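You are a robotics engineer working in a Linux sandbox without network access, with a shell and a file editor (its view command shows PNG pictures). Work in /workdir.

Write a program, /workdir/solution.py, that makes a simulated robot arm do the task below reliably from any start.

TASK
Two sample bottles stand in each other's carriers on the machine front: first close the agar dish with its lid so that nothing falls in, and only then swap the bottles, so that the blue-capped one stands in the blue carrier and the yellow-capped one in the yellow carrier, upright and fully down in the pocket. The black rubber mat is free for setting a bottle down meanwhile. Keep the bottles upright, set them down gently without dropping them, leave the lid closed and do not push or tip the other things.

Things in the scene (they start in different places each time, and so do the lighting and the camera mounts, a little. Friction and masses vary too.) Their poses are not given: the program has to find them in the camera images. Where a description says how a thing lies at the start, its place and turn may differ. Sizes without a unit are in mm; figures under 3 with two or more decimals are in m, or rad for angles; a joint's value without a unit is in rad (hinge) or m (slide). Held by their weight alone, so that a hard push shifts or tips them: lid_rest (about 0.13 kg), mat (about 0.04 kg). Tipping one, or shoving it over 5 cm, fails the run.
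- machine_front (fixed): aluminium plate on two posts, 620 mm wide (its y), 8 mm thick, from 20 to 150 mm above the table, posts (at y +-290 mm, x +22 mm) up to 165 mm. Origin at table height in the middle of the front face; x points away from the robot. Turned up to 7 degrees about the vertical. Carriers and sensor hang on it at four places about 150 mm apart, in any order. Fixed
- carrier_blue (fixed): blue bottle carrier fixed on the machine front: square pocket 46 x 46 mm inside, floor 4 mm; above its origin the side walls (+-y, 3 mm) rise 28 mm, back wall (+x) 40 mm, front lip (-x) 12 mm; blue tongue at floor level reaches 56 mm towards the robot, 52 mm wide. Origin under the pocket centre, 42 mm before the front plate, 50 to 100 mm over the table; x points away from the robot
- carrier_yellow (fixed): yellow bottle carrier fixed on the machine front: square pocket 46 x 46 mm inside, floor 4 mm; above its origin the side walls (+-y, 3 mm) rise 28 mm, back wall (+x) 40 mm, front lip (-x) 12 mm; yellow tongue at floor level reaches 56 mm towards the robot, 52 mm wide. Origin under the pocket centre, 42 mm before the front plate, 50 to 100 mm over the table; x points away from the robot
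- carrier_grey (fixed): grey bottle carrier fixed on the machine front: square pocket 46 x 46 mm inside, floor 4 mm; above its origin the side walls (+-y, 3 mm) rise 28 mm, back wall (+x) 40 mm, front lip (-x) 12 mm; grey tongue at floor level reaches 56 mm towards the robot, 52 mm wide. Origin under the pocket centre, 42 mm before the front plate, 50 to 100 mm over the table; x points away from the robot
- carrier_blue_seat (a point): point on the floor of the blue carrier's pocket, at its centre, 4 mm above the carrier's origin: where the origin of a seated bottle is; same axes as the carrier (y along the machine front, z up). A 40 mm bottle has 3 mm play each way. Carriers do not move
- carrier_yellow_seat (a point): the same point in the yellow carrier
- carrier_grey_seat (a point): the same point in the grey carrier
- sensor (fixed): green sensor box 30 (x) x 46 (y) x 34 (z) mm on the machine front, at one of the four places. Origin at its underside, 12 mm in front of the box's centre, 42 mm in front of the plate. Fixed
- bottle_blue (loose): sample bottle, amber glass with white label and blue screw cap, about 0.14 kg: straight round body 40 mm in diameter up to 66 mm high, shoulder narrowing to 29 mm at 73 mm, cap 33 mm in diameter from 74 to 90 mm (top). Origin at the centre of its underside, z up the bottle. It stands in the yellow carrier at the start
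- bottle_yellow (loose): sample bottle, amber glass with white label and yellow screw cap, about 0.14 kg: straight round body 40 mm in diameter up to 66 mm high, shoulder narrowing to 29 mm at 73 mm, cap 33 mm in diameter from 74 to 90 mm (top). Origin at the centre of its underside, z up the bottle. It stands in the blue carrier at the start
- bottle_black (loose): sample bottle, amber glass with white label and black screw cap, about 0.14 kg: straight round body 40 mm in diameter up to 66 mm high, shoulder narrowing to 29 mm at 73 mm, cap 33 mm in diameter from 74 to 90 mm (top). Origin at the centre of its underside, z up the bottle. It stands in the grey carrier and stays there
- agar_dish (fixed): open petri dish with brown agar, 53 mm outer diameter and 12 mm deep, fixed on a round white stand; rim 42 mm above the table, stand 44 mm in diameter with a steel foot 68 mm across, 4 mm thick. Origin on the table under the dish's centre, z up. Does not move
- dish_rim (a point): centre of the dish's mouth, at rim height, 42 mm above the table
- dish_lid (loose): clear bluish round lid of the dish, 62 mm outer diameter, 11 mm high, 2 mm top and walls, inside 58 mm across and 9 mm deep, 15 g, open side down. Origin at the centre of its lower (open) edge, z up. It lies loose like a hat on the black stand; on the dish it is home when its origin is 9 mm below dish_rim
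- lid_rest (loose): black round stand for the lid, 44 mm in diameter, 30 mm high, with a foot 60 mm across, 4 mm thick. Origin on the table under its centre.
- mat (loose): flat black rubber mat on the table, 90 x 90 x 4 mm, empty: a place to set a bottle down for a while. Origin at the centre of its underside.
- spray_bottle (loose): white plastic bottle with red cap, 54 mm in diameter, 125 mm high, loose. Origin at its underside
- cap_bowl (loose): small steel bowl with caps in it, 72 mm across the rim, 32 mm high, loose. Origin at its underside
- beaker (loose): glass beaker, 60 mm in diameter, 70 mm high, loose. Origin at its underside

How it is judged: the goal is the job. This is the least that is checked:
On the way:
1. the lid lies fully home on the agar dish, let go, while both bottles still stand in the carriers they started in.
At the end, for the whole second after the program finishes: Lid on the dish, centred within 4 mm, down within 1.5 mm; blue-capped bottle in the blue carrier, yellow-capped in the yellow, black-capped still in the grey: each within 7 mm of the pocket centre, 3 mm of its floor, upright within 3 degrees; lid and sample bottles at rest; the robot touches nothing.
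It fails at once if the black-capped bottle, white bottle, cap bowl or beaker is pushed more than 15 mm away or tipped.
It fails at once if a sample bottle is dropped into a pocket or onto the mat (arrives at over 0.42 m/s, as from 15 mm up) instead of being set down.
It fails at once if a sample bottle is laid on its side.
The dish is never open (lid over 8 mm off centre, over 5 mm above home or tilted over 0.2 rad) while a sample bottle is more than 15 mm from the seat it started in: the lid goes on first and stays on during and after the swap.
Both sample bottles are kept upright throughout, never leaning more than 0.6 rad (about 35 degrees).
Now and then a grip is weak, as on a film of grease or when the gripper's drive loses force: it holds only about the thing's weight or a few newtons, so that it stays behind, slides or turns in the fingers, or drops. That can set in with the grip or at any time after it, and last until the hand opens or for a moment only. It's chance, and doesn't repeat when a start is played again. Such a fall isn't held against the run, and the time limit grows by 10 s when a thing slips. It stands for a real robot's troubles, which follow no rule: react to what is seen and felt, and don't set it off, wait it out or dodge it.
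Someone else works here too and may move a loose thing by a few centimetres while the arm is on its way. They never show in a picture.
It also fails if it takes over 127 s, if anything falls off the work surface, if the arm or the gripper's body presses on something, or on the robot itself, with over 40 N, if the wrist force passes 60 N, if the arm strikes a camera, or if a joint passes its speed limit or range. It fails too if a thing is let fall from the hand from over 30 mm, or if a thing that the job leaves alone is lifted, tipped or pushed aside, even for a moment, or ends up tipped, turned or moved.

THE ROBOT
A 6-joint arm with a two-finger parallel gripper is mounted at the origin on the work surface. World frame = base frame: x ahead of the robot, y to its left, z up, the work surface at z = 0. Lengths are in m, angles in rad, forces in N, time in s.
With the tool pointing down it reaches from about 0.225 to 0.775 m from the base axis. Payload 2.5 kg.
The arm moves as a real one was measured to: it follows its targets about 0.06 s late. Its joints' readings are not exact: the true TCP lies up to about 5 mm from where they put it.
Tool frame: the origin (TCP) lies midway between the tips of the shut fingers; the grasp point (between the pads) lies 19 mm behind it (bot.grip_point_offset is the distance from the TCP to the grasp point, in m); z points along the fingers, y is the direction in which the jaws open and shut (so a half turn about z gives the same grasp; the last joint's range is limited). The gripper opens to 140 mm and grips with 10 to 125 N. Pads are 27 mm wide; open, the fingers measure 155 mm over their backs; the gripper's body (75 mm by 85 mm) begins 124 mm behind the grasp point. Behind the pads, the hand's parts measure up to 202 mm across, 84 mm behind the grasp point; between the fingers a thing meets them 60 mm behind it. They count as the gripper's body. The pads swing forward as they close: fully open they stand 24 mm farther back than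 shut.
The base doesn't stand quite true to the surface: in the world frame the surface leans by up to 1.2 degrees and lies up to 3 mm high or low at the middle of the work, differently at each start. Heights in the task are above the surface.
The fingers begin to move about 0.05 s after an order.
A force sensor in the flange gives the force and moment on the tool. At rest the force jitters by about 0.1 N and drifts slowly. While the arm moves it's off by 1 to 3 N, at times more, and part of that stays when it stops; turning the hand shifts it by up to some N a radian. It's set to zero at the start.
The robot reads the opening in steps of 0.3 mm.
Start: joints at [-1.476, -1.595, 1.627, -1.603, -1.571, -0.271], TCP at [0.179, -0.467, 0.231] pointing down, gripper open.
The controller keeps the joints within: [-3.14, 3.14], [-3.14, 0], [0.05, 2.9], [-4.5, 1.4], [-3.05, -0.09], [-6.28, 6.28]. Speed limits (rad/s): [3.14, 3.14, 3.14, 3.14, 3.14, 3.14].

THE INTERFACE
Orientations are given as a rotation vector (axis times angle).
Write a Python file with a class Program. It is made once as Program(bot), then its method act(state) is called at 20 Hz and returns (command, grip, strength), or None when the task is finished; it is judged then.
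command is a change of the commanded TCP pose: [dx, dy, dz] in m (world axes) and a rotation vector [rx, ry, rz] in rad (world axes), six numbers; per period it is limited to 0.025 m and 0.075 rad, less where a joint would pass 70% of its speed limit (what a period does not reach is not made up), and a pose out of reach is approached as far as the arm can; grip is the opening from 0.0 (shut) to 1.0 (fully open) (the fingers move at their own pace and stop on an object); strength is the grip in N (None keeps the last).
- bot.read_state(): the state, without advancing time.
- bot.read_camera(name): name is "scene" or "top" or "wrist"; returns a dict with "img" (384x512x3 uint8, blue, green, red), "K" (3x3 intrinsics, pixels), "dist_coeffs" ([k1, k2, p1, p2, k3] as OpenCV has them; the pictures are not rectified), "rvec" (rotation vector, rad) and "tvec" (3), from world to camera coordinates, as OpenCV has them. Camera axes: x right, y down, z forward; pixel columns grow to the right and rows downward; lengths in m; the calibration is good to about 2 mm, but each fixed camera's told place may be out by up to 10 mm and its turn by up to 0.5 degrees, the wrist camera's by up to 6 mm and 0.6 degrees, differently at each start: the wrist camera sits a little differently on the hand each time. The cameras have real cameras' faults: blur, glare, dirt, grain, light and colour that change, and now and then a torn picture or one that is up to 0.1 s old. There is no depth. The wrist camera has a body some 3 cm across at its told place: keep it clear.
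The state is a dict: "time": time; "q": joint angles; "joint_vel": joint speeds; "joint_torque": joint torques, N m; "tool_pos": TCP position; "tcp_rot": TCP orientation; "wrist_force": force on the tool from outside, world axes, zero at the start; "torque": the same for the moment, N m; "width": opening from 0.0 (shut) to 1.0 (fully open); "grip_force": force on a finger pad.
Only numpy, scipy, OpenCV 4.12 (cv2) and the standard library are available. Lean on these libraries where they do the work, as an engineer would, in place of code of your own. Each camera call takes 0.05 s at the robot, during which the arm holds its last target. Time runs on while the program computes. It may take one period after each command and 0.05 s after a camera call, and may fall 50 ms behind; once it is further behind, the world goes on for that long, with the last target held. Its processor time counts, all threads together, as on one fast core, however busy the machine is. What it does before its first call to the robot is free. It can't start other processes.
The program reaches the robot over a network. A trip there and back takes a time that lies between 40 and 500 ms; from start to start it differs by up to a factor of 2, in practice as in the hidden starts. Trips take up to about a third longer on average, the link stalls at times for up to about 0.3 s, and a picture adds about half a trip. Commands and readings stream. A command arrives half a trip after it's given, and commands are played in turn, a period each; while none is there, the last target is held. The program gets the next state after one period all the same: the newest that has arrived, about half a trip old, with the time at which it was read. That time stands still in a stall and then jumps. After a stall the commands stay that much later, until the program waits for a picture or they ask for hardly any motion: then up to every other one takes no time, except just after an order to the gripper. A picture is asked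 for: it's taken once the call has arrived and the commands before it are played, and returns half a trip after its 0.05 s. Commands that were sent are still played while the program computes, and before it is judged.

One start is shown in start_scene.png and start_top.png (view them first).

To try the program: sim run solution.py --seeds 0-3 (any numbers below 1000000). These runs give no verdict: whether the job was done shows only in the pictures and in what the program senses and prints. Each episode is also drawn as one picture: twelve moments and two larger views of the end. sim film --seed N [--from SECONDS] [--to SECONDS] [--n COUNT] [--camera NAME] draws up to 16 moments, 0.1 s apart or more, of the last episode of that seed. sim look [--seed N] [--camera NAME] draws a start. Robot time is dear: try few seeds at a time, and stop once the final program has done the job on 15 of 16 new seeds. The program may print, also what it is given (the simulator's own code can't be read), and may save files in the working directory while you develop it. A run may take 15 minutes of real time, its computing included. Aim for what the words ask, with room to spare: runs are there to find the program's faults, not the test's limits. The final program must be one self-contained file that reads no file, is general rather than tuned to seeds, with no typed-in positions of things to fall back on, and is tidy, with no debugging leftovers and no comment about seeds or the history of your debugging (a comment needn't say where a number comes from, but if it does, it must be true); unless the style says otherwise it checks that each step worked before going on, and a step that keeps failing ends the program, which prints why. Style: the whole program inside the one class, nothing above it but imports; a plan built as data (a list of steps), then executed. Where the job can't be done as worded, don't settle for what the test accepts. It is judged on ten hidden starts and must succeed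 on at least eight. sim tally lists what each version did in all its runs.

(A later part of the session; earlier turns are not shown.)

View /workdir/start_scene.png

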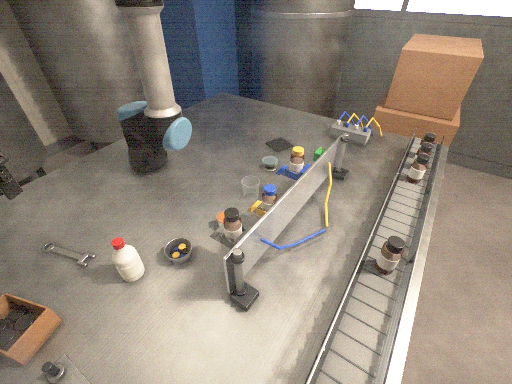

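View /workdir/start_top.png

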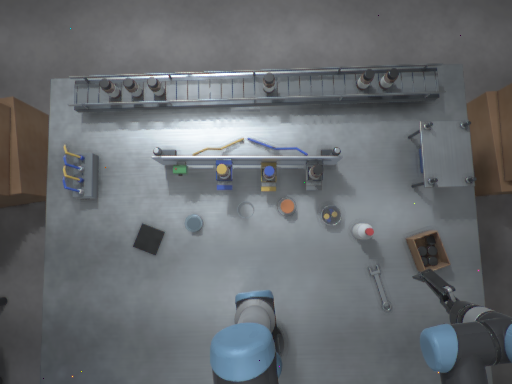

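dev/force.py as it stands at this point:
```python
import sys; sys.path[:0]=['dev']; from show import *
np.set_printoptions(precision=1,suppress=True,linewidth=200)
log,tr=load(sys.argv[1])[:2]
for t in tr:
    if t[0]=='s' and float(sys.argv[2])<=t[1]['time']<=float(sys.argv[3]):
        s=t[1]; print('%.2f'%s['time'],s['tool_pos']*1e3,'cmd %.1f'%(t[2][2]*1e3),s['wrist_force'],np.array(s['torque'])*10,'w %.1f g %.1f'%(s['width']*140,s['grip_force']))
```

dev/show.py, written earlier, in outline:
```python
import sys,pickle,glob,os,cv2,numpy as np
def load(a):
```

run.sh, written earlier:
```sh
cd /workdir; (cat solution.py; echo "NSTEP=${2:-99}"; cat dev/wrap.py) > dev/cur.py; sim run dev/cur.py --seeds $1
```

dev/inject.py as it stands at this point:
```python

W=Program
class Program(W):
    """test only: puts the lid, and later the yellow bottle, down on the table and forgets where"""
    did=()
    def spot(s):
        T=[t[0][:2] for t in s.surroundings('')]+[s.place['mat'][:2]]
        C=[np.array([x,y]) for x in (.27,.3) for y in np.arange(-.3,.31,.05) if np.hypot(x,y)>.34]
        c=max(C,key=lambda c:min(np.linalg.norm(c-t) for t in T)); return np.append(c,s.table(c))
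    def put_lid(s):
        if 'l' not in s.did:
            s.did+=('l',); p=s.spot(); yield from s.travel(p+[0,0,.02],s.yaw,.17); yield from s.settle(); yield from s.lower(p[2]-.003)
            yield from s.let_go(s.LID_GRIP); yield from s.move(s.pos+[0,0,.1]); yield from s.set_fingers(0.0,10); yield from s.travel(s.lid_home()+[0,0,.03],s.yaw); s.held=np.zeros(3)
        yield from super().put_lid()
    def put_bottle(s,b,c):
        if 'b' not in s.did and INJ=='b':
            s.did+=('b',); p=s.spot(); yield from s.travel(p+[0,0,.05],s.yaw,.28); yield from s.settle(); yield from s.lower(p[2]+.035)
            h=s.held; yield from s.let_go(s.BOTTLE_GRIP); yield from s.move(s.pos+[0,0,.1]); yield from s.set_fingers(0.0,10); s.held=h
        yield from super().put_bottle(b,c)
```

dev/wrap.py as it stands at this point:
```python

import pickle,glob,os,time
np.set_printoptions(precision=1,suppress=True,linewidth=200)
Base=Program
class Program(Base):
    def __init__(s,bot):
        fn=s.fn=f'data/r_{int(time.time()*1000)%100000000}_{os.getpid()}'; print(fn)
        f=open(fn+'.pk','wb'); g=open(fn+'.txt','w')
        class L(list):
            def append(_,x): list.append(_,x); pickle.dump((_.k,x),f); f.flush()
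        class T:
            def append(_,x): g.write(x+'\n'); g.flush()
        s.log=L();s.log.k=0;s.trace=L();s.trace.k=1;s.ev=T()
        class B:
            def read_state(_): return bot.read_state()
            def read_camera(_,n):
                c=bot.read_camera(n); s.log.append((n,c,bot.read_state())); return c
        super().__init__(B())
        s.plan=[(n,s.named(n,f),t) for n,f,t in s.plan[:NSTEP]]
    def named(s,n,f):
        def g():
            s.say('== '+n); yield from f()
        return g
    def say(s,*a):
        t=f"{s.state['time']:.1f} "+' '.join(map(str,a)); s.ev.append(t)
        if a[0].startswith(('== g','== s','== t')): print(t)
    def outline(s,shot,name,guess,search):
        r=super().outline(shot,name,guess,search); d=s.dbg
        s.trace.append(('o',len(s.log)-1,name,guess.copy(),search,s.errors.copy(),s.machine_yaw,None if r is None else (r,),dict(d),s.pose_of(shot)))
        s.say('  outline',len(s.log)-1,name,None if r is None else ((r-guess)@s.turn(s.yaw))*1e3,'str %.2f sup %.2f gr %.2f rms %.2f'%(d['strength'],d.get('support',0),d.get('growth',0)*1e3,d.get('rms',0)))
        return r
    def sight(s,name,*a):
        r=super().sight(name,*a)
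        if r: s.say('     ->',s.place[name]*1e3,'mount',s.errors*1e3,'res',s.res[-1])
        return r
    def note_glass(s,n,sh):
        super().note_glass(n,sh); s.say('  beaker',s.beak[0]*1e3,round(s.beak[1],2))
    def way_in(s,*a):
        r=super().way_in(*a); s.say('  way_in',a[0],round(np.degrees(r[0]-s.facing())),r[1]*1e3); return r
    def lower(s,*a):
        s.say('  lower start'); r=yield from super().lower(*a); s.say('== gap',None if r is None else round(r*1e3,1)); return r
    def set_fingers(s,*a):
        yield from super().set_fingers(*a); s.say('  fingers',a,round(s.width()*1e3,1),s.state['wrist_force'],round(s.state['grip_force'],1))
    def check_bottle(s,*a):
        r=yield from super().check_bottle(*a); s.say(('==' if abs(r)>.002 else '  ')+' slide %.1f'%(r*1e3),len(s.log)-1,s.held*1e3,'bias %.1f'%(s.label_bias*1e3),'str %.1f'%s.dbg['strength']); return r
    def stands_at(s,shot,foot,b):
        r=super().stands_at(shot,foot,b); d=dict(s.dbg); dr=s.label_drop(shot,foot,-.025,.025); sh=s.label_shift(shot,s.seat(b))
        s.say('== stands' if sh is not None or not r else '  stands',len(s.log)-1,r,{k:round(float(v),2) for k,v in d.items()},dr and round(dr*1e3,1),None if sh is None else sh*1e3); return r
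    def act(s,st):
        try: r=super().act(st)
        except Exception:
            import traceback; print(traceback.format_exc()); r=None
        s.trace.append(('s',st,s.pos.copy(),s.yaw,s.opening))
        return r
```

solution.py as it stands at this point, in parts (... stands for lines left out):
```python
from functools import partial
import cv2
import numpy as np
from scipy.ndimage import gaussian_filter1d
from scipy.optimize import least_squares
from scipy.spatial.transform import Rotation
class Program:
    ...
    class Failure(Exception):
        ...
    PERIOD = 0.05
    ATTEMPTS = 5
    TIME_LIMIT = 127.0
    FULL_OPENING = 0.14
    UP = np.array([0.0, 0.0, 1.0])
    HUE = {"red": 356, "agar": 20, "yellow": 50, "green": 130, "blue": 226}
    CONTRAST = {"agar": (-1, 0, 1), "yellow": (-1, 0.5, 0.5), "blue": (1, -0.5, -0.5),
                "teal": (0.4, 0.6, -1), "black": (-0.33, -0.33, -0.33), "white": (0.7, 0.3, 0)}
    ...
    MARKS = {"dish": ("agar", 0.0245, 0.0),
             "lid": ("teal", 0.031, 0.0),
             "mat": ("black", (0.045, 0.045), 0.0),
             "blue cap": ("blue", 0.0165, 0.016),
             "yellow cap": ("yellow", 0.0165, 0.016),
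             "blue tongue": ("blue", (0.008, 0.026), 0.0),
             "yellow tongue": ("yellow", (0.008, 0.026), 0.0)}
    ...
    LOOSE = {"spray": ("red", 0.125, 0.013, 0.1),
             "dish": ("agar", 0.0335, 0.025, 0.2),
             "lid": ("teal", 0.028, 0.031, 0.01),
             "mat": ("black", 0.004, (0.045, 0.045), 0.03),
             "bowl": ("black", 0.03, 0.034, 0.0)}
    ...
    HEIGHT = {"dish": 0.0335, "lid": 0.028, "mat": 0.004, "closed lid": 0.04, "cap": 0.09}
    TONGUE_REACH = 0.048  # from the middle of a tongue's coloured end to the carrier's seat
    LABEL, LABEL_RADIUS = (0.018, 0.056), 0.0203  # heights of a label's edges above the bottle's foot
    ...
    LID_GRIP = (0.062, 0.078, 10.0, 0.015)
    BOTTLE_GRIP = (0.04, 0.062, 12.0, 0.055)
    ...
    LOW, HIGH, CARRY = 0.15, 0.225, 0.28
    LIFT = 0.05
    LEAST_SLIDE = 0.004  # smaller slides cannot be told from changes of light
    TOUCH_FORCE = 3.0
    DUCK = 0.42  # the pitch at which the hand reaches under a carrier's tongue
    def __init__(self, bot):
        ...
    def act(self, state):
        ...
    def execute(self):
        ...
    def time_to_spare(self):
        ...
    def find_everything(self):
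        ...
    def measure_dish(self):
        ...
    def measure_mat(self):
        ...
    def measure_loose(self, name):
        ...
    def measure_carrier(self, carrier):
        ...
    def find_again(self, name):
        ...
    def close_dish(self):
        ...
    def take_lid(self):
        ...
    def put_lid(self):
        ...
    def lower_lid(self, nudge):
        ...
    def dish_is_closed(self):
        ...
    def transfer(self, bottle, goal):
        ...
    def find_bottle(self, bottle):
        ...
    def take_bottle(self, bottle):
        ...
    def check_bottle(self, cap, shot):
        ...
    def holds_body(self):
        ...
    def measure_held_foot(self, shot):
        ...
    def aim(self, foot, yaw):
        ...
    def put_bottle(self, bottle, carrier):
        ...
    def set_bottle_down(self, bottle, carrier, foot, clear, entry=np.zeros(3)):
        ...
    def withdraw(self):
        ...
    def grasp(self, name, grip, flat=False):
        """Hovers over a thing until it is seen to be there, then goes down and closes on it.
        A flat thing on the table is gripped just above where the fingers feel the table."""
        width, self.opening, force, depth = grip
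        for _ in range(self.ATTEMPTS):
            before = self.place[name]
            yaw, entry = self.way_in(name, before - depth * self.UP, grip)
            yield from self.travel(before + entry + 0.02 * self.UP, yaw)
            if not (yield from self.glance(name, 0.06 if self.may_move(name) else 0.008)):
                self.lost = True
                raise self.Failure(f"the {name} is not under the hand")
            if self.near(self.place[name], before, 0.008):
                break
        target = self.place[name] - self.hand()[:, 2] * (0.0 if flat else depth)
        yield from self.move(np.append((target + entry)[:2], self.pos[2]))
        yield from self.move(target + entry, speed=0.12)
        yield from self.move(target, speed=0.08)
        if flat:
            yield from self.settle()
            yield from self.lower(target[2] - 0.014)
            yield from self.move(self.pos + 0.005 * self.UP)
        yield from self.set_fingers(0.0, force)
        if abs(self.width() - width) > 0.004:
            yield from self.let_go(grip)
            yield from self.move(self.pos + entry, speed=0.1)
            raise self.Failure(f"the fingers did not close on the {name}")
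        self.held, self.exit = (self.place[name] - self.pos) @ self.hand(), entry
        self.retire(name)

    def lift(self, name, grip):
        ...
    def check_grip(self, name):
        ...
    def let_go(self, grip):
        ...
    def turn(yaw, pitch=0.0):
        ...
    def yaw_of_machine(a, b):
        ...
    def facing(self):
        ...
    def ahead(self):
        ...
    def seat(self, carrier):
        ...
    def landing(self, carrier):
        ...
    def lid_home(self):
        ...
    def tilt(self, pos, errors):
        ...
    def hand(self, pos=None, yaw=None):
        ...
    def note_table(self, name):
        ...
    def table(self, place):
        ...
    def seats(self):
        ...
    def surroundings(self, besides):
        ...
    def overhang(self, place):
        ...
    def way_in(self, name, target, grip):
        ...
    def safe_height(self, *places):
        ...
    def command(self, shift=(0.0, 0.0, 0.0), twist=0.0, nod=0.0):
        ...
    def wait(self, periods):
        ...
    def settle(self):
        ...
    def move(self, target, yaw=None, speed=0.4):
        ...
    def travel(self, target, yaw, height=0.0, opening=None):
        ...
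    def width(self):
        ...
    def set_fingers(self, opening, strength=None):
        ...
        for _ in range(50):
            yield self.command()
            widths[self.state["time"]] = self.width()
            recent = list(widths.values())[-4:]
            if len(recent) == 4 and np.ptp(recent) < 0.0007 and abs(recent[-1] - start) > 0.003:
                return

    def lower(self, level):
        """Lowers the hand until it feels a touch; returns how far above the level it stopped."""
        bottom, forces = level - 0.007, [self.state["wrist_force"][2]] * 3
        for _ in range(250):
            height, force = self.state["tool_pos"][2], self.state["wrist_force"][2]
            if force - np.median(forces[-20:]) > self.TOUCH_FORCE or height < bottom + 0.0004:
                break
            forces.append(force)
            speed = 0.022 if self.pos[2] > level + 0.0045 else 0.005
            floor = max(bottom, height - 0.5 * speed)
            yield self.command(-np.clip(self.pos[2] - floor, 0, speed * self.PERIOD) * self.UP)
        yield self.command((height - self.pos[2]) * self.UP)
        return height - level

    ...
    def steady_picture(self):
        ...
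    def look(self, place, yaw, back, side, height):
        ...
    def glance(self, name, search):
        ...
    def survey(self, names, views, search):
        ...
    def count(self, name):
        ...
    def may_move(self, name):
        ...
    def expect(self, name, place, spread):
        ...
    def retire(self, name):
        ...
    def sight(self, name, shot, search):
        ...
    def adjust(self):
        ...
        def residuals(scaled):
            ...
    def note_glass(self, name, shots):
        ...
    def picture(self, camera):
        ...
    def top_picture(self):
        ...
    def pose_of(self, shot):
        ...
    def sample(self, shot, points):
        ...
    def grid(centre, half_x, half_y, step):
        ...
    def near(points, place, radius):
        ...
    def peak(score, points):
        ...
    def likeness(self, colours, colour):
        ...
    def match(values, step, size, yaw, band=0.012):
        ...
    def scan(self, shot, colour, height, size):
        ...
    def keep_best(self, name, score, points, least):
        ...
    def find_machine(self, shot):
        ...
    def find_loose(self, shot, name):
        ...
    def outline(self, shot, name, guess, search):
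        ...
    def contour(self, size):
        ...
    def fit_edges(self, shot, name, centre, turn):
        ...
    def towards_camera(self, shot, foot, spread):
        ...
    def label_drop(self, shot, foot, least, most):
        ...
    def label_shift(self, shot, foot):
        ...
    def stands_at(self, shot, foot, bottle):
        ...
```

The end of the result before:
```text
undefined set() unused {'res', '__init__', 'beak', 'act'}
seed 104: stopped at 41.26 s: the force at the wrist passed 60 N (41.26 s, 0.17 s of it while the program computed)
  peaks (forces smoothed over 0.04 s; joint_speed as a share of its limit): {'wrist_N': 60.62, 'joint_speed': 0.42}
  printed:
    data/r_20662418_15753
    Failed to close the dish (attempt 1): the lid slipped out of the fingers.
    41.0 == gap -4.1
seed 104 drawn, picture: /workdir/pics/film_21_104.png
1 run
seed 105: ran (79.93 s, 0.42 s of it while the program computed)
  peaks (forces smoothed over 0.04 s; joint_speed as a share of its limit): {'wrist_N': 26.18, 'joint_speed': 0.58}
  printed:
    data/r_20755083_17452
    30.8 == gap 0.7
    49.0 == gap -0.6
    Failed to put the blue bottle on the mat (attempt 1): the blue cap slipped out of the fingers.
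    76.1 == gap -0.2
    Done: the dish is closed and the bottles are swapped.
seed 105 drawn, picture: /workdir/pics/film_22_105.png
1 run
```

```bash
cd /workdir; sed -n '/close the dish/,$p' data/r_20662418_15753.txt | cut -c1-140; python3 dev/force.py 15753 39.3 42
```

```text
18.8 == close the dish
20.4   outline 13 lid [-15.2   4.9   0. ] str 0.05 sup 1.00 gr 1.23 rms 0.37
20.4      -> [403.4 356.4  29.6] mount [ 4.5 -7.   3.2  3.5 -1.6 -0.4 12.7  1.9] res [ 0. -0.]
21.8   outline 14 lid [-0.4  2.5  0. ] str 0.06 sup 1.00 gr 0.90 rms 0.31
21.8      -> [403.2 355.4  36.2] mount [ 3.  -6.4  3.8  3.2 -2.1 -0.5 11.4  1.2] res [ 0.  -0.3]
21.8   beaker [497.2 311.4  70. ] 0.23
21.8   way_in lid 0 [0. 0. 0.]
23.4   outline 15 lid [-1.  0.  0.] str 0.07 sup 1.00 gr 0.29 rms 0.20
23.4      -> [403.6 355.2  37.3] mount [ 0.1 -4.9  3.9  2.7 -3.1 -0.6  9.   0.4] res [ 0.2 -0.5]
25.0   fingers (0.0, 10.0) 60.8 [-2.4 -1.1  0.1] 8.8
26.8   fingers (0.078,) 78.1 [-2.2 -0.7 -0.5] 0.0
27.0   outline 16 lid [-0.1  0.1  0. ] str 0.07 sup 1.00 gr 0.12 rms 0.18
27.0      -> [403.7 355.1  37.3] mount [ 0.1 -4.9  3.9  2.7 -3.1 -0.6  9.   0.4] res [ 0. -0.]
27.0 == close the dish
28.6   outline 17 lid [ 0.4 -0.5  0. ] str 0.06 sup 1.00 gr 0.35 rms 0.39
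28.6      -> [403.6 355.1  37.3] mount [-1.  -5.   3.8  2.7 -3.5 -0.6  8.2  0.9] res [-1.2  0.8]
28.6   beaker [323.6 283.1  70. ] 0.37
28.6   way_in lid 15 [0. 0. 0.]
30.2   outline 18 lid [-0.4  0.3  0. ] str 0.07 sup 1.00 gr 0.58 rms 0.13
30.2      -> [403.8 355.3  37.3] mount [-1.2 -5.9  3.4  3.1 -3.5 -0.3  8.6  0.2] res [ 0.9 -1.3]
31.9   fingers (0.0, 10.0) 62.2 [-1.7 -1.6  0.5] 10.0
32.8   outline 19 lid [ 0.3 -0.2  0. ] str 0.07 sup 1.00 gr 0.37 rms 0.20
37.5   lower start
41.0 == gap -4.1
39.30 [ 270.  -300.     4.1] cmd 2.2 [-2.2 -0.1 -0.1] [-0.   0.1  0.3] w 62.2 g 10.2
39.34 [ 270.  -300.     3.9] cmd 1.9 [-2.2 -0.1  0.4] [ 0.1 -0.   0.2] w 62.2 g 10.2
39.39 [ 270.  -300.     3.6] cmd 1.7 [-1.7 -0.5  0.2] [ 0.1 -0.1  0.2] w 62.2 g 10.2
39.42 [ 270.  -300.     3.5] cmd 1.4 [-1.8 -0.7  0.7] [ 0.1 -0.1  0.3] w 62.2 g 10.2
39.45 [ 270.  -300.     3.3] cmd 1.2 [-2.4 -0.6  0.6] [-0.  -0.1  0.2] w 62.2 g 10.2
39.52 [ 270.  -300.     2.9] cmd 0.9 [-1.8 -1.   0.8] [ 0.1 -0.1  0.2] w 62.2 g 10.2
39.60 [ 270.  -300.     2.6] cmd 0.7 [-1.4 -0.3  0.3] [ 0.1 -0.2  0.2] w 62.2 g 10.2
39.65 [ 270.  -300.     2.3] cmd 0.4 [-1.9  0.1  0.5] [ 0.2 -0.1  0.3] w 62.2 g 10.2
39.67 [ 270.  -300.     2.2] cmd 0.2 [-2.  -0.1  0.1] [ 0.1 -0.   0.2] w 62.2 g 10.2
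39.72 [ 270. -300.    2.] cmd -0.1 [-2.3 -0.   0.2] [ 0.  -0.1  0.2] w 62.2 g 10.2
39.80 [ 270.  -300.     1.6] cmd -0.3 [-2.2  0.2  0.3] [ 0.  -0.1  0.4] w 62.2 g 10.2
39.84 [ 270.  -300.     1.4] cmd -0.6 [-2.4 -0.2 -0.1] [-0.1 -0.   0.4] w 62.2 g 10.2
39.89 [ 270.  -300.     1.1] cmd -0.8 [-2.  -0.3  0.1] [ 0.  -0.   0.2] w 62.2 g 10.2
39.93 [ 270.  -300.     0.9] cmd -1.1 [-2.3 -0.6 -0.1] [-0.   0.1  0.2] w 62.2 g 10.2
39.97 [ 270.  -300.     0.8] cmd -1.3 [-2.4 -0.4 -0.4] [-0.   0.   0.3] w 62.2 g 10.2
40.02 [ 270.  -300.     0.6] cmd -1.6 [-2.  -0.3  0. ] [ 0.  -0.1  0.2] w 62.2 g 10.2
40.09 [ 270.  -300.     0.2] cmd -1.8 [-2.2 -1.8  0. ] [-0.   0.   0.1] w 62.2 g 10.2
40.15 [ 270.  -300.    -0.1] cmd -2.1 [-1.9 -1.5  0.2] [-0.  -0.1  0.1] w 62.2 g 10.2
40.20 [ 270.  -300.    -0.3] cmd -2.3 [-2.4 -1.3  0.2] [-0.1 -0.1  0.2] w 62.2 g 10.2
40.25 [ 270.  -300.    -0.6] cmd -2.6 [-2.8 -1.2 -0.3] [-0.1 -0.   0.2] w 62.2 g 10.2
40.28 [ 270.  -300.    -0.8] cmd -2.8 [-2.5 -1.3  0.1] [-0.1 -0.   0.3] w 62.2 g 10.2
40.33 [ 270. -300.   -1.] cmd -3.1 [-2.3 -1.1  0.1] [ 0.  -0.1  0.2] w 62.2 g 10.2
40.38 [ 270.  -300.    -1.2] cmd -3.3 [-2.5 -0.9 -0. ] [ 0.  -0.   0.4] w 62.2 g 10.2
40.42 [ 270.  -300.    -1.5] cmd -3.6 [-2.6 -1.4  0.2] [ 0.1 -0.1  0.2] w 62.2 g 10.2
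40.49 [ 270.  -300.    -1.8] cmd -3.8 [-2.9 -1.7  0.5] [ 0.1 -0.1  0.2] w 62.2 g 10.2
40.49 [ 270.  -300.    -1.8] cmd -4.1 [-2.9 -1.7  0.5] [ 0.1 -0.1  0.2] w 62.2 g 10.2
40.49 [ 270.  -300.    -1.8] cmd -4.3 [-2.9 -1.7  0.5] [ 0.1 -0.1  0.2] w 62.2 g 10.2
40.63 [ 270.  -300.    -2.5] cmd -4.5 [-2.4 -0.8  0.2] [-0.  -0.1  0.2] w 62.2 g 10.2
40.69 [ 270.  -300.    -2.8] cmd -4.8 [-2.3 -1.5  0.1] [-0.  -0.1  0.2] w 62.2 g 10.2
40.74 [ 270. -300.   -3.] cmd -5.0 [-1.8 -1.3  0.3] [ 0.1 -0.1  0.2] w 62.2 g 10.2
40.80 [ 270.  -300.    -3.1] cmd -5.3 [-2.1 -1.4  0.3] [ 0.  -0.2  0.2] w 62.2 g 10.2
40.84 [ 270.  -300.    -3.1] cmd -5.5 [-1.9 -1.4  0.5] [-0.  -0.2  0.2] w 62.2 g 10.2
40.89 [ 270.  -300.    -3.3] cmd -5.8 [-1.8 -1.1  1. ] [0.3 0.  0.1] w 62.2 g 10.4
40.96 [ 270.  -300.1   -3.5] cmd -3.5 [-3.9  2.5 14.3] [17.3  7.7  0.4] w 62.2 g 16.2
41.00 [ 270.  -300.1   -3.6] cmd -3.5 [-5.1  4.7 21.3] [27.1 12.5  0.6] w 62.2 g 19.3
41.05 [ 270.1 -300.2   -3.6] cmd -3.5 [-6.3  6.8 28.8] [37.8 17.6  0.8] w 62.2 g 22.6
41.08 [ 270.1 -300.2   -3.7] cmd -3.5 [-7.3  8.1 33.8] [45.1 21.1  0.9] w 62.2 g 24.8
```

```bash
cd /workdir; python3 - <<'E'
s=open('solution.py').read()
def rep(a,b,n=1):
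    global s
    assert s.count(a)>=1,a
    s=s.replace(a,b)
rep("def lower(self, level):","def lower(self, level, creep=0.005):")
rep("speed = 0.022 if self.pos[2] > level + 0.0045 else 0.005","speed = 4.4 * creep if self.pos[2] > level + 0.0045 else creep")
rep("yield from self.lower(target[2] - 0.014)","yield from self.lower(target[2] - 0.011, creep=0.0016)")
rep("for _ in range(250):","for _ in range(300):")
open('solution.py','w').write(s)
w=open('dev/inject.py').read().replace("yield from s.settle(); yield from s.lower(p[2]-.003)","yield from s.move(p+[0,0,.006])");open('dev/inject.py','w').write(w)
E
(cat solution.py; echo "NSTEP=5;INJ='l'"; cat dev/wrap.py dev/inject.py) > dev/i1.py;  sim run dev/i1.py --seeds 104; sed -n '/close the dish/,$p' $(ls -t data/r_*.txt | head -1) | cut -c1-140
```

```text
seed 104: ran (50.33 s, 0.21 s of it while the program computed)
  peaks (forces smoothed over 0.04 s; joint_speed as a share of its limit): {'wrist_N': 5.59, 'joint_speed': 0.56}
  printed:
    data/r_20953626_20169
    Failed to close the dish (attempt 1): the lid slipped out of the fingers.
    Traceback (most recent call last):
      File "/workdir/dev/i1.py", line 979, in act
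        try: r=super().act(st)
               ~~~~~~~~~~~^^^^
      File "/workdir/dev/i1.py", line 94, in act
        return next(self.script, None)
      File "/workdir/dev/i1.py", line 100, in execute
        yield from step()
      File "/workdir/dev/i1.py", line 951, in g
        s.say('== '+n); yield from f()
                        ^^^^^^^^^^^^^^
      File "/workdir/dev/i1.py", line 176, in close_dish
        yield from self.take_lid()
      File "/workdir/dev/i1.py", line 186, in take_lid
        yield from self.grasp("lid", self.LID_GRIP, fallen)
      File "/workdir/dev/i1.py", line 384, in grasp
        yield from self.lower(target[2] - 0.011, creep=0.0016)
                   ~~~~~~~~~~^^^^^^^^^^^^^^^^^^^^^^^^^^^^^^^^^
    TypeError: Program.lower() got an unexpected keyword argument 'creep'
seed 104 drawn, picture: /workdir/pics/film_23_104.png
1 run
18.8 == close the dish
20.4   outline 13 lid [-15.5   4.2   0. ] str 0.05 sup 0.81 gr 0.72 rms 0.55
20.4      -> [403.8 357.1  30. ] mount [ 2.1 -5.7  3.7  3.  -2.4 -0.6 11.6  0.2] res [ 0. -0.]
21.8   outline 14 lid [-0.2  3.2  0. ] str 0.06 sup 1.00 gr 0.89 rms 0.17
21.8      -> [403.1 355.7  38.4] mount [ 1.1 -5.3  4.2  2.9 -2.7 -0.6 10.7 -0.3] res [ 0.  -0.3]
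21.8   beaker [495.1 311.7  70. ] 0.26
21.8   way_in lid 0 [0. 0. 0.]
23.5   outline 15 lid [-0.8  0.9  0. ] str 0.07 sup 1.00 gr 0.33 rms 0.15
23.5      -> [403.2 354.8  39. ] mount [-2.7 -6.4  4.7  3.1 -4.  -0.8  7.9  1.7] res [ 0.6 -0.5]
25.1   fingers (0.0, 10.0) 61.1 [-2.3 -1.3  1.2] 11.1
26.1   outline 16 lid [ 0.3 -0.1  0. ] str 0.07 sup 1.00 gr 0.23 rms 0.12
31.4   fingers (0.078,) 78.1 [-2.8 -1.  -0.5] 0.0
32.7   fingers (0.0, 10) 0.0 [-2.8 -1.1  0.6] 0.0
34.4   way_in dish 0 [0. 0. 0.]
36.0   fingers (0.078,) 78.1 [-2.3 -0.4  0.4] 0.0
36.0 == close the dish
37.3   outline 17 lid None str -0.00 sup 0.00 gr 0.00 rms 0.00
38.3   outline 18 lid None str 0.00 sup 0.00 gr 0.00 rms 0.00
43.7   outline 22 lid [-1.3 14.2  0. ] str 0.04 sup 0.95 gr -1.17 rms 0.28
43.7      -> [ 269.4 -301.6   23.9] mount [-2.7 -6.4  4.7  3.1 -4.  -0.8  7.9  1.7] res [ 0. -0.]
45.0   outline 23 lid [ 0.6 -4.2  0. ] str 0.04 sup 1.00 gr -1.26 rms 0.29
45.0      -> [ 270.5 -299.9   12.1] mount [-2.5 -6.   4.1  3.  -3.9 -1.   7.7  1.3] res [-0.  1.]
45.0   beaker [ 288.5 -209.9   70. ] 0.27
45.0   way_in lid 65 [0. 0. 0.]
47.6   outline 24 lid [ 0.1 -0.4  0. ] str 0.06 sup 1.00 gr 0.29 rms 0.22
47.6      -> [ 270.2 -300.    12.2] mount [-2.7 -5.1  4.5  2.6 -4.  -1.   6.7  2. ] res [-0.2  0. ]
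```

```bash
cd /workdir; sed -i "s/def lower(s,\*a):/def lower(s,*a,**k):/; s/super().lower(\*a)/super().lower(*a,**k)/" dev/wrap.py; (cat solution.py; echo "NSTEP=5;INJ='l'"; cat dev/wrap.py dev/inject.py) > dev/i1.py;  sim run dev/i1.py --seeds 104; tail -14 $(ls -t data/r_*.txt | head -1) | cut -c1-140; bash dev/run.sh 106-111
```

```text
seed 104: ran (67.73 s, 0.3 s of it while the program computed)
  peaks (forces smoothed over 0.04 s; joint_speed as a share of its limit): {'wrist_N': 19.41, 'joint_speed': 0.56}
  printed:
    data/r_21052162_21843
    Failed to close the dish (attempt 1): the lid slipped out of the fingers.
    57.2 == gap -5.8
    63.7 == gap 1.2
    Done: the dish is closed and the bottles are swapped.
seed 104 drawn, picture: /workdir/pics/film_24_104.png
1 run
46.1      -> [ 270.1 -299.2   11.3] mount [ 1.2 -4.9  3.8  2.8 -2.8 -0.7 10.3  0. ] res [-0.  -0.1]
46.1   beaker [ 192.1 -335.2   70. ] 0.27
46.1   way_in lid 20 [0. 0. 0.]
47.9   outline 24 lid [ 0.3 -0.1  0. ] str 0.07 sup 0.97 gr 0.17 rms 0.25
47.9      -> [ 270.  -299.3   10.9] mount [ 1.5 -4.4  3.9  2.6 -2.7 -0.7  9.8  0.2] res [-0.1  0.2]
49.0   lower start
57.2 == gap -5.8
57.9   fingers (0.0, 10.0) 61.4 [-2.1 -1.1  3.6] 9.6
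58.8   outline 25 lid [ 0.3 -0.   0. ] str 0.07 sup 1.00 gr 0.34 rms 0.20
58.8   way_in dish 0 [0. 0. 0.]
62.0   lower start
63.7 == gap 1.2
64.3   fingers (0.078,) 78.1 [-1.3  0.  -0. ] 0.0
65.8   outline 26 lid [ 0.4 -0.2  0. ] str 0.05 sup 1.00 gr 0.87 rms 0.27
seed 106: ran (86.55 s, 0.43 s of it while the program computed)
  peaks (forces smoothed over 0.04 s; joint_speed as a share of its limit): {'wrist_N': 28.08, 'joint_speed': 0.51}
  printed:
    data/r_21190152_23608
    33.2 == gap 0.6
    50.7 == gap 0.4
    52.7 == stands 26 True {'strength': 0.3, 'cap': 46.21} -5.0 [-3.6  3.9  0. ]
    66.7 == gap -0.7
    68.8 == stands 32 True {'strength': 0.35, 'cap': 48.12} -1.5 [ 0.  -0.3  0. ]
    82.0 == gap 1.0
    84.0 == stands 38 True {'strength': 0.3, 'cap': 35.44} 3.0 [-0.6 -0.6  0. ]
    Done: the dish is closed and the bottles are swapped.
seed 107: ran (89.13 s, 0.53 s of it while the program computed)
  peaks (forces smoothed over 0.04 s; joint_speed as a share of its limit): {'wrist_N': 20.27, 'joint_speed': 0.52}
  printed:
    data/r_21190138_23609
    34.2 == gap 0.7
    46.0 == slide 4.0 22 [  1.2  -0.  -35. ] bias 2.5 str 26.5
    47.9 == slide 4.5 23 [  0.    0.3 -39.5] bias 2.5 str 18.3
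    53.3 == gap -2.8
    54.0 == slide -3.0 25 [  1.8   0.9 -39.5] bias 2.5 str 36.9
    68.7 == gap 0.9
    70.6 == stands 32 True {'strength': 0.57, 'cap': 77.11} -4.0 [0.3 0.3 0. ]
    80.4 == slide 2.5 36 [  0.3   0.6 -35. ] bias -1.5 str 41.2
    84.7 == gap -2.9
    86.7 == stands 38 True {'strength': 0.53, 'cap': 63.97} -2.0 [ 0.9 -0.6  0. ]
    Done: the dish is closed and the bottles are swapped.
seed 108: ran (87.72 s, 0.42 s of it while the program computed)
  peaks (forces smoothed over 0.04 s; joint_speed as a share of its limit): {'wrist_N': 32.94, 'joint_speed': 0.59}
  printed:
    data/r_21190136_23611
    33.7 == gap -6.6
    52.1 == gap -0.2
    67.5 == gap 1.4
    69.4 == stands 32 True {'strength': 0.68, 'cap': 75.33} 4.5 [0.3 1.2 0. ]
    83.2 == gap -0.6
    85.2 == stands 38 True {'strength': 0.56, 'cap': 72.58} 2.5 [0.6 1.2 0. ]
    Done: the dish is closed and the bottles are swapped.
seed 109: ran (100.66 s, 0.49 s of it while the program computed)
  peaks (forces smoothed over 0.04 s; joint_speed as a share of its limit): {'wrist_N': 30.46, 'joint_speed': 0.42}
  printed:
    data/r_21190127_23613
    33.7 == gap 1.2
    52.9 == gap -0.3
    62.1 == slide 3.5 29 [ -0.6   0.6 -35. ] bias -3.0 str 28.2
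    64.8 == slide 4.0 30 [ -0.6   0.3 -35. ] bias -3.0 str 31.1
    68.3 == gap 2.8
    69.0 == slide 3.0 31 [ -0.6   0.6 -35. ] bias -3.0 str 28.3
    70.4 == stands 32 True {'strength': 0.48, 'cap': 135.31} 1.5 [-0.3  0.9  0. ]
    76.9 == slide 10.5 35 [  0.6   0.6 -45.5] bias -1.5 str 25.9
    79.5 == gap -0.5
    Failed to put the blue bottle in its carrier (attempt 1): the bottle slid in the fingers and was put back.
    90.2 == slide 3.0 41 [ -0.9   1.5 -35. ] bias -4.0 str 26.9
    91.1 == gap 42.7
    91.8 == slide 2.5 42 [ -0.9   1.8 -35. ] bias -4.0 str 30.5
    The bottle stopped 40 mm short; trying again.
    95.9 == gap -0.5
    98.0 == stands 44 True {'strength': 0.46, 'cap': 60.05} 0.5 [2.4 0.3 0. ]
    Done: the dish is closed and the bottles are swapped.
seed 110: ran (93.95 s, 0.53 s of it while the program computed)
  peaks (forces smoothed over 0.04 s; joint_speed as a share of its limit): {'wrist_N': 30.36, 'joint_speed': 0.54}
  printed:
    data/r_21351092_31192
    32.2 == gap 23.8
    The lid stopped 24 mm short.
    33.5 == gap 8.9
    54.8 == gap 1.9
    71.6 == gap 0.6
    73.8 == stands 32 True {'strength': 0.37, 'cap': 72.97} 1.0 [ 0.3 -0.3  0. ]
    88.9 == gap -0.1
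    91.1 == stands 38 True {'strength': 0.37, 'cap': 55.19} 0.5 [0. 0. 0.]
    Done: the dish is closed and the bottles are swapped.
seed 111: ran (82.35 s, 0.5 s of it while the program computed)
  peaks (forces smoothed over 0.04 s; joint_speed as a share of its limit): {'wrist_N': 23.53, 'joint_speed': 0.46}
  printed:
    data/r_21369273_31817
    31.3 == gap 0.8
    41.7 == slide 4.0 22 [  1.5  -0.  -35. ] bias 1.0 str 42.3
    44.4 == slide 4.0 23 [  0.9  -0.3 -35. ] bias 1.0 str 34.3
    46.7 == slide 2.5 24 [  2.1  -0.  -35. ] bias 1.0 str 44.1
    48.7 == gap 2.2
    49.4 == slide 2.5 25 [  3.    0.3 -35. ] bias 1.0 str 32.2
    62.9 == gap 0.8
    64.8 == stands 32 True {'strength': 0.51, 'cap': 115.46} -5.5 [0.  0.9 0. ]
    75.1 == slide 2.5 36 [ -0.9   0.6 -35. ] bias -4.5 str 36.1
    78.2 == gap 2.7
    80.1 == stands 38 True {'strength': 0.51, 'cap': 89.32} -5.0 [-0.3  0.9  0. ]
    Done: the dish is closed and the bottles are swapped.
seed 106 drawn, picture: /workdir/pics/film_30_106.png
seed 107 drawn, picture: /workdir/pics/film_30_107.png
seed 108 drawn, picture: /workdir/pics/film_30_108.png
seed 109 drawn, picture: /workdir/pics/film_30_109.png
seed 110 drawn, picture: /workdir/pics/film_30_110.png
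seed 111 drawn, picture: /workdir/pics/film_30_111.png
6 run
```

```bash
cd /workdir; python3 dev/force.py 23613 90.7 91.6; echo; python3 dev/force.py 31192 31.6 34.4; echo; python3 dev/force.py 23611 31 33.8 | awk 'NR%3==0'; grep -A1 "gap 8.9" -A6 data/r_21351092_31192.txt; python3 - <<'E'
import sys; sys.path[:0]=['dev']; from show import *
ims=[]
for a in ['23608','23609','23611','23613','31192','31817']:
    log,tr=load(a)[:2]; O=[t for t in tr if t[0]=='o' and t[2]=='lid']; ims.append(crop(log,O[-1],260))
mont(ims,6)
E
```

View /workdir/m.png

```text
90.72 [566.7  47.9 159.8] cmd 140.0 [ 2.2  0.4 -0.7] [ 0.  -0.6  0.6] w 39.2 g 12.0
90.77 [566.6  48.1 156. ] cmd 140.0 [3.2 0.2 0.2] [-0.2 -0.5  0.8] w 39.2 g 12.0
90.84 [566.5  48.3 149.1] cmd 140.0 [ 1.9  1.1 -2.6] [ 0.  -0.4  0.7] w 39.2 g 12.0
90.88 [566.4  48.4 146.1] cmd 138.9 [ 1.6  0.6 -3.5] [ 0.3 -0.8  0.8] w 39.2 g 12.0
90.92 [566.2  48.6 142.5] cmd 137.8 [ 2.1  1.2 -1.2] [-0.3 -0.5  0.8] w 39.2 g 12.0
90.99 [566.2  48.7 140.1] cmd 136.7 [ 1.4  1.2 -1.2] [-0.3 -0.1  0.4] w 39.2 g 12.0
91.04 [566.2  48.7 139.6] cmd 139.6 [ 1.9  1.2 -0.4] [-0.4 -0.1  0.5] w 39.2 g 12.0
91.09 [566.3  48.7 139.7] cmd 139.6 [2.  0.7 0.4] [-0.6 -0.2  0.6] w 39.2 g 12.0
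91.14 [566.3  48.7 139.8] cmd 139.6 [ 2.2  0.5 -0.1] [-0.4 -0.2  0.6] w 39.2 g 12.0
91.19 [566.3  48.7 139.8] cmd 139.6 [ 2.2  0.9 -0.2] [-0.4 -0.3  0.7] w 39.2 g 12.0
91.23 [566.3  48.7 139.8] cmd 139.6 [2.4 0.8 0.4] [-0.4  0.   0.5] w 39.2 g 12.0
91.28 [566.4  48.7 139.3] cmd 139.6 [ 2.4  0.9 -0.5] [-0.3 -0.3  0.8] w 39.2 g 12.0
91.33 [566.4  48.7 138.4] cmd 140.9 [2.2 1.  0. ] [-0.4 -0.3  0.7] w 39.2 g 12.0

31.61 [ 313.7 -402.4  145.4] cmd 50.4 [-7.4  1.6  2.7] [-0.4 -2.5  1.2] w 61.6 g 10.2
31.66 [ 313.7 -402.4  134.2] cmd 46.9 [-5.4  1.3  0.7] [-0.4 -2.5  1.3] w 61.6 g 10.2
31.71 [ 313.6 -402.2  121.9] cmd 43.3 [-6.5 -1.2 -6.2] [-1.  -3.   1.5] w 61.6 g 10.2
31.77 [ 313.2 -401.3  114.5] cmd 41.9 [-7.1  1.9  3. ] [ 1.1 -1.8  1.5] w 61.6 g 10.2
31.82 [ 313.8 -402.6  107.3] cmd 41.9 [-5.2  0.6  2.6] [-1.4 -2.9  1.4] w 61.6 g 10.2
31.87 [ 313.8 -402.5   94.9] cmd 41.9 [-6.1  0.7  0.9] [-0.5 -2.5  1.3] w 61.6 g 10.2
31.87 [ 313.8 -402.5   94.9] cmd 41.9 [-6.1  0.7  0.9] [-0.5 -2.5  1.3] w 61.6 g 10.2
31.92 [ 313.6 -402.1   82.1] cmd 41.9 [-8.5  0.5  1. ] [-0.4 -2.6  1.5] w 61.6 g 10.2
31.97 [ 313.5 -401.9   70.8] cmd 41.9 [-7.7  2.5 -0.7] [-0.6 -2.6  1.4] w 61.6 g 10.2
32.02 [ 313.4 -401.7   61.8] cmd 41.9 [-7.   3.3 -2.9] [-0.5 -2.6  1.4] w 61.6 g 10.2
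32.07 [ 313.3 -401.6   55.6] cmd 41.9 [-6.2  2.8 -3.5] [-0.7 -2.8  1.5] w 61.6 g 10.2
32.17 [ 313.4 -401.8   50.7] cmd 50.7 [-6.8  0.8  0.8] [-0.2 -2.2  1.3] w 61.6 g 10.2
32.19 [ 313.5 -402.    49.7] cmd 49.4 [-7.5  1.7  1.3] [-0.6 -2.5  1.3] w 61.6 g 10.2
32.23 [ 313.6 -402.1   47.8] cmd 46.3 [-8.8  1.1  0.2] [-0.3 -2.9  1.6] w 61.6 g 10.2
32.27 [ 313.5 -402.    44.6] cmd 43.2 [-8.1  1.4 -0.2] [-0.4 -2.5  1.4] w 61.6 g 10.2
32.33 [ 313.5 -401.8   42.2] cmd 41.9 [-7.1  1.7 -0.8] [-0.2 -2.3  1.4] w 61.6 g 10.2
32.38 [ 313.5 -401.6   41.7] cmd 41.9 [-7.7  1.3 -0.1] [-0.1 -2.5  1.4] w 61.6 g 10.2
32.47 [ 313.6 -401.7   41.8] cmd 41.9 [-7.3  1.1  0.1] [-0.2 -2.5  1.4] w 61.6 g 10.2
32.52 [ 313.6 -401.7   41.8] cmd 41.9 [-7.4  1.   0.2] [-0.3 -2.3  1.4] w 61.6 g 10.2
32.57 [ 313.6 -401.6   42.1] cmd 41.9 [-7.2  0.7 -3.3] [-1.  -2.8  1.4] w 61.6 g 10.2
32.62 [ 313.3 -401.1   46.2] cmd 41.9 [-7.7  2.5  0.5] [ 0.3 -1.7  1.1] w 61.6 g 10.2
32.67 [ 313.8 -402.2   49.5] cmd 41.9 [-7.7  0.7  2.1] [-1.  -3.   1.6] w 61.6 g 10.2
32.72 [ 313.9 -402.2   48. ] cmd 41.9 [-7.3  1.3 -0.9] [-0.9 -2.8  1.3] w 61.6 g 10.2
32.73 [ 313.8 -402.1   47. ] cmd 40.8 [-8.5  1.2 -1.4] [-0.2 -2.8  1.6] w 61.6 g 10.2
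32.75 [ 313.8 -402.    46. ] cmd 39.7 [-7.7  1.  -1.5] [-0.6 -2.7  1.6] w 61.6 g 10.2
32.80 [ 313.6 -401.8   43.4] cmd 38.6 [-7.3  1.8 -2. ] [-0.5 -2.5  1.4] w 61.6 g 10.2
32.86 [ 313.5 -401.3   42. ] cmd 37.5 [-7.6  1.5 -0.7] [-0.6 -2.4  1.4] w 61.6 g 10.2
32.91 [ 313.6 -400.4   41.8] cmd 36.4 [-7.9  1.4  0.5] [-0.4 -2.5  1.6] w 61.6 g 10.2
32.98 [ 313.6 -399.8   41.8] cmd 35.3 [-7.3  1.6  0.6] [-0.2 -2.5  1.3] w 61.6 g 10.2
33.02 [ 313.6 -399.7   41.9] cmd 34.2 [-7.5  1.3  0.4] [-0.3 -2.5  1.5] w 61.6 g 10.2
33.09 [ 313.6 -399.7   41.9] cmd 33.1 [-7.6  1.5  0.4] [-0.4 -2.6  1.3] w 61.6 g 10.2
33.14 [ 313.6 -399.7   41.9] cmd 32.0 [-7.4  1.5  0.4] [-0.3 -2.6  1.3] w 61.6 g 10.2
33.22 [ 313.7 -399.8   41.4] cmd 30.9 [-7.3  1.3  0.7] [-0.5 -2.5  1.4] w 61.6 g 10.2
33.27 [ 313.7 -399.8   40.4] cmd 30.9 [-7.1  0.9  1.2] [-0.4 -2.5  1.4] w 61.6 g 10.2
33.29 [ 313.7 -399.8   39.9] cmd 30.9 [-7.4  1.4  0.2] [-0.2 -2.4  1.4] w 61.6 g 10.2
33.34 [ 313.6 -399.7   38.8] cmd 30.9 [-7.3  1.1  1.3] [ 0.  -2.1  1.3] w 61.6 g 10.2
33.39 [ 313.6 -399.8   37.9] cmd 30.9 [-6.8  1.3  1.2] [-0.4 -2.4  1.2] w 61.6 g 10.2
33.45 [ 313.6 -399.7   36.7] cmd 30.9 [-6.8  0.8  0.7] [-0.2 -2.3  1.3] w 61.6 g 10.2
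33.50 [ 313.7 -399.9   35.8] cmd 35.8 [-7.7  2.7  8.5] [ 2.9 -1.8  1.4] w 61.6 g 10.8
33.55 [ 313.8 -400.2   34.9] cmd 35.8 [-7.3 -0.6  5.3] [-5.7 -3.6  1.3] w 61.6 g 10.5
33.60 [ 313.6 -400.3   33.7] cmd 35.8 [-7.9 -1.5  0.7] [-13.6  -0.9   1.3] w 61.6 g 10.3
33.62 [ 313.6 -400.3   33.3] cmd 35.8 [-7.2 -2.3  0.7] [-13.1  -1.1   1.4] w 61.6 g 10.3
33.72 [ 313.5 -400.4   31.4] cmd 35.8 [-7.8 -2.7  0.5] [-15.7  -0.7   1.4] w 61.6 g 10.4
33.77 [ 313.5 -400.4   31.2] cmd 35.8 [-8.  -2.6  0.9] [-14.9  -0.1   1.3] w 61.6 g 10.4
33.82 [ 313.5 -400.4   31.2] cmd 35.8 [-8.5 -2.4  0.8] [-14.5   0.1   1.3] w 61.6 g 10.3
33.83 [ 313.5 -400.4   31.2] cmd 35.8 [-8.  -2.2  0.7] [-14.5  -0.    1.4] w 61.6 g 10.3
33.88 [ 313.5 -400.4   31.2] cmd 35.8 [-8.4 -2.5  0.5] [-14.4   0.1   1.3] w 61.6 g 10.3
33.92 [ 313.5 -400.4   31.2] cmd 35.8 [-8.  -2.4  0.5] [-14.7  -0.    1.3] w 61.6 g 10.3
33.96 [ 313.4 -400.3   31.8] cmd 35.8 [-9.1 -4.1 -3.4] [-23.    0.4   1.4] w 61.6 g 10.4
34.01 [ 313.4 -400.3   34.6] cmd 35.8 [-8.8 -1.1  1.1] [-9.7  0.2  1.3] w 61.6 g 10.3
34.11 [ 313.7 -399.9   35.9] cmd 35.8 [-7.2  2.4 -0.4] [-0.7 -2.3  1.2] w 77.8 g 0.0
34.16 [ 313.7 -399.8   35.8] cmd 35.8 [-6.9  1.8 -0.3] [-0.7 -2.3  1.1] w 78.1 g 0.0
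34.17 [ 313.7 -399.8   35.8] cmd 35.8 [-6.8  2.  -0.4] [-0.7 -2.4  1.1] w 78.1 g 0.0
34.23 [ 313.6 -399.8   35.8] cmd 38.1 [-6.7  1.7 -0.6] [-0.7 -2.4  1.1] w 78.1 g 0.0
34.29 [ 313.6 -399.8   35.8] cmd 44.8 [-6.7  1.8 -0.6] [-0.8 -2.4  1.2] w 78.1 g 0.0
34.34 [ 313.6 -399.8   35.8] cmd 55.5 [-6.4  2.1 -0.4] [-0.7 -2.3  1.1] w 78.1 g 0.0
34.39 [ 313.6 -399.8   35.7] cmd 69.1 [-6.6  1.9 -0.6] [-0.7 -2.4  1.2] w 78.1 g 0.0

31.13 [ 440.2 -204.1   31.5] cmd 28.8 [ 2.  -1.8 -0.9] [-0.5 -0.4 -0.1] w 61.4 g 3.2
31.28 [ 440.1 -204.    28.8] cmd 28.1 [ 1.7 -1.9 -0.2] [-0.4 -0.4 -0.1] w 61.4 g 3.2
31.43 [ 440.2 -204.    28.8] cmd 27.3 [ 2.  -1.7 -0.3] [-0.4 -0.6 -0.2] w 61.4 g 3.2
31.57 [ 440.2 -204.1   28.5] cmd 26.6 [ 1.8 -1.6 -0.1] [-0.3 -0.5 -0.1] w 61.4 g 3.2
31.73 [ 440.2 -204.    27.6] cmd 25.8 [ 2.1 -2.   0.1] [-0.4 -0.5 -0.1] w 61.4 g 3.2
31.88 [ 440.2 -204.1   26.9] cmd 25.1 [ 1.8 -1.9 -0.3] [-0.4 -0.6 -0.2] w 61.4 g 3.2
32.03 [ 440.2 -204.    26.1] cmd 24.3 [ 1.6 -2.1 -0.3] [-0.6 -0.4 -0.2] w 61.4 g 3.2
32.17 [ 440.2 -204.    25.5] cmd 23.6 [ 1.7 -2.4 -1.1] [-0.6 -0.5 -0. ] w 61.4 g 3.2
32.33 [ 440.2 -204.1   24.7] cmd 22.8 [ 1.6 -2.8 -0.3] [-0.3 -0.1 -0.1] w 61.4 g 3.2
32.48 [ 440.2 -204.1   24. ] cmd 22.1 [ 1.4 -2.5 -0.7] [-0.3 -0.1 -0.2] w 61.4 g 3.2
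32.62 [ 440.2 -204.1   23.2] cmd 21.3 [ 1.6 -2.6 -0.1] [-0.2 -0.2 -0. ] w 61.4 g 3.3
32.79 [ 440.2 -204.1   22.4] cmd 20.6 [ 1.4 -2.8 -0.6] [-0.4 -0.2 -0.1] w 61.4 g 3.2
32.94 [ 440.2 -204.1   21.6] cmd 19.8 [ 1.3 -3.   0.3] [-0.4 -0.2 -0.1] w 61.4 g 3.2
33.08 [ 440.2 -204.1   20.9] cmd 19.1 [ 0.8 -3.  -0.4] [-0.2 -0.1 -0.2] w 61.4 g 3.2
33.24 [ 440.2 -204.1   20.1] cmd 18.3 [ 1.6 -1.8 -0.3] [-0.2 -0.2 -0.2] w 61.4 g 3.2
33.33 [ 440.2 -204.1   19.7] cmd 17.8 [ 1.3 -2.2  0.1] [-0.2 -0.2 -0.2] w 61.4 g 3.2
33.52 [ 440.2 -204.1   18.7] cmd 17.8 [ 1.5 -2.6 -0.2] [-0.2 -0.1 -0.1] w 61.4 g 3.2
33.68 [ 440.2 -204.1   17.9] cmd 18.2 [ 1.6 -2.2  0.2] [-0.3 -0.4 -0.1] w 61.4 g 3.2
33.78 [ 440.2 -204.1   17.8] cmd 18.2 [ 1.6 -2.3  0. ] [-0.4 -0.3 -0.1] w 61.4 g 3.2
33.5 == gap 8.9
34.2   fingers (0.078,) 78.1 [-6.7  1.7 -0.6] 0.0
35.5   outline 17 lid [-0.1  1.5  0. ] str 0.05 sup 1.00 gr 0.27 rms 0.24
35.5 == measure the mat
38.8   outline 18 mat [-15.9   1.7   0. ] str 0.86 sup 1.00 gr -0.67 rms 0.18
38.8      -> [389.5 267.6   7.3] mount [-1.3  0.9  3.5 -0.1 -3.7 -0.8  9.4  0.1] res [ 0. -0.]
40.3   outline 19 mat [-0.4 -2.   0. ] str 0.90 sup 1.00 gr -1.00 rms 0.20
```

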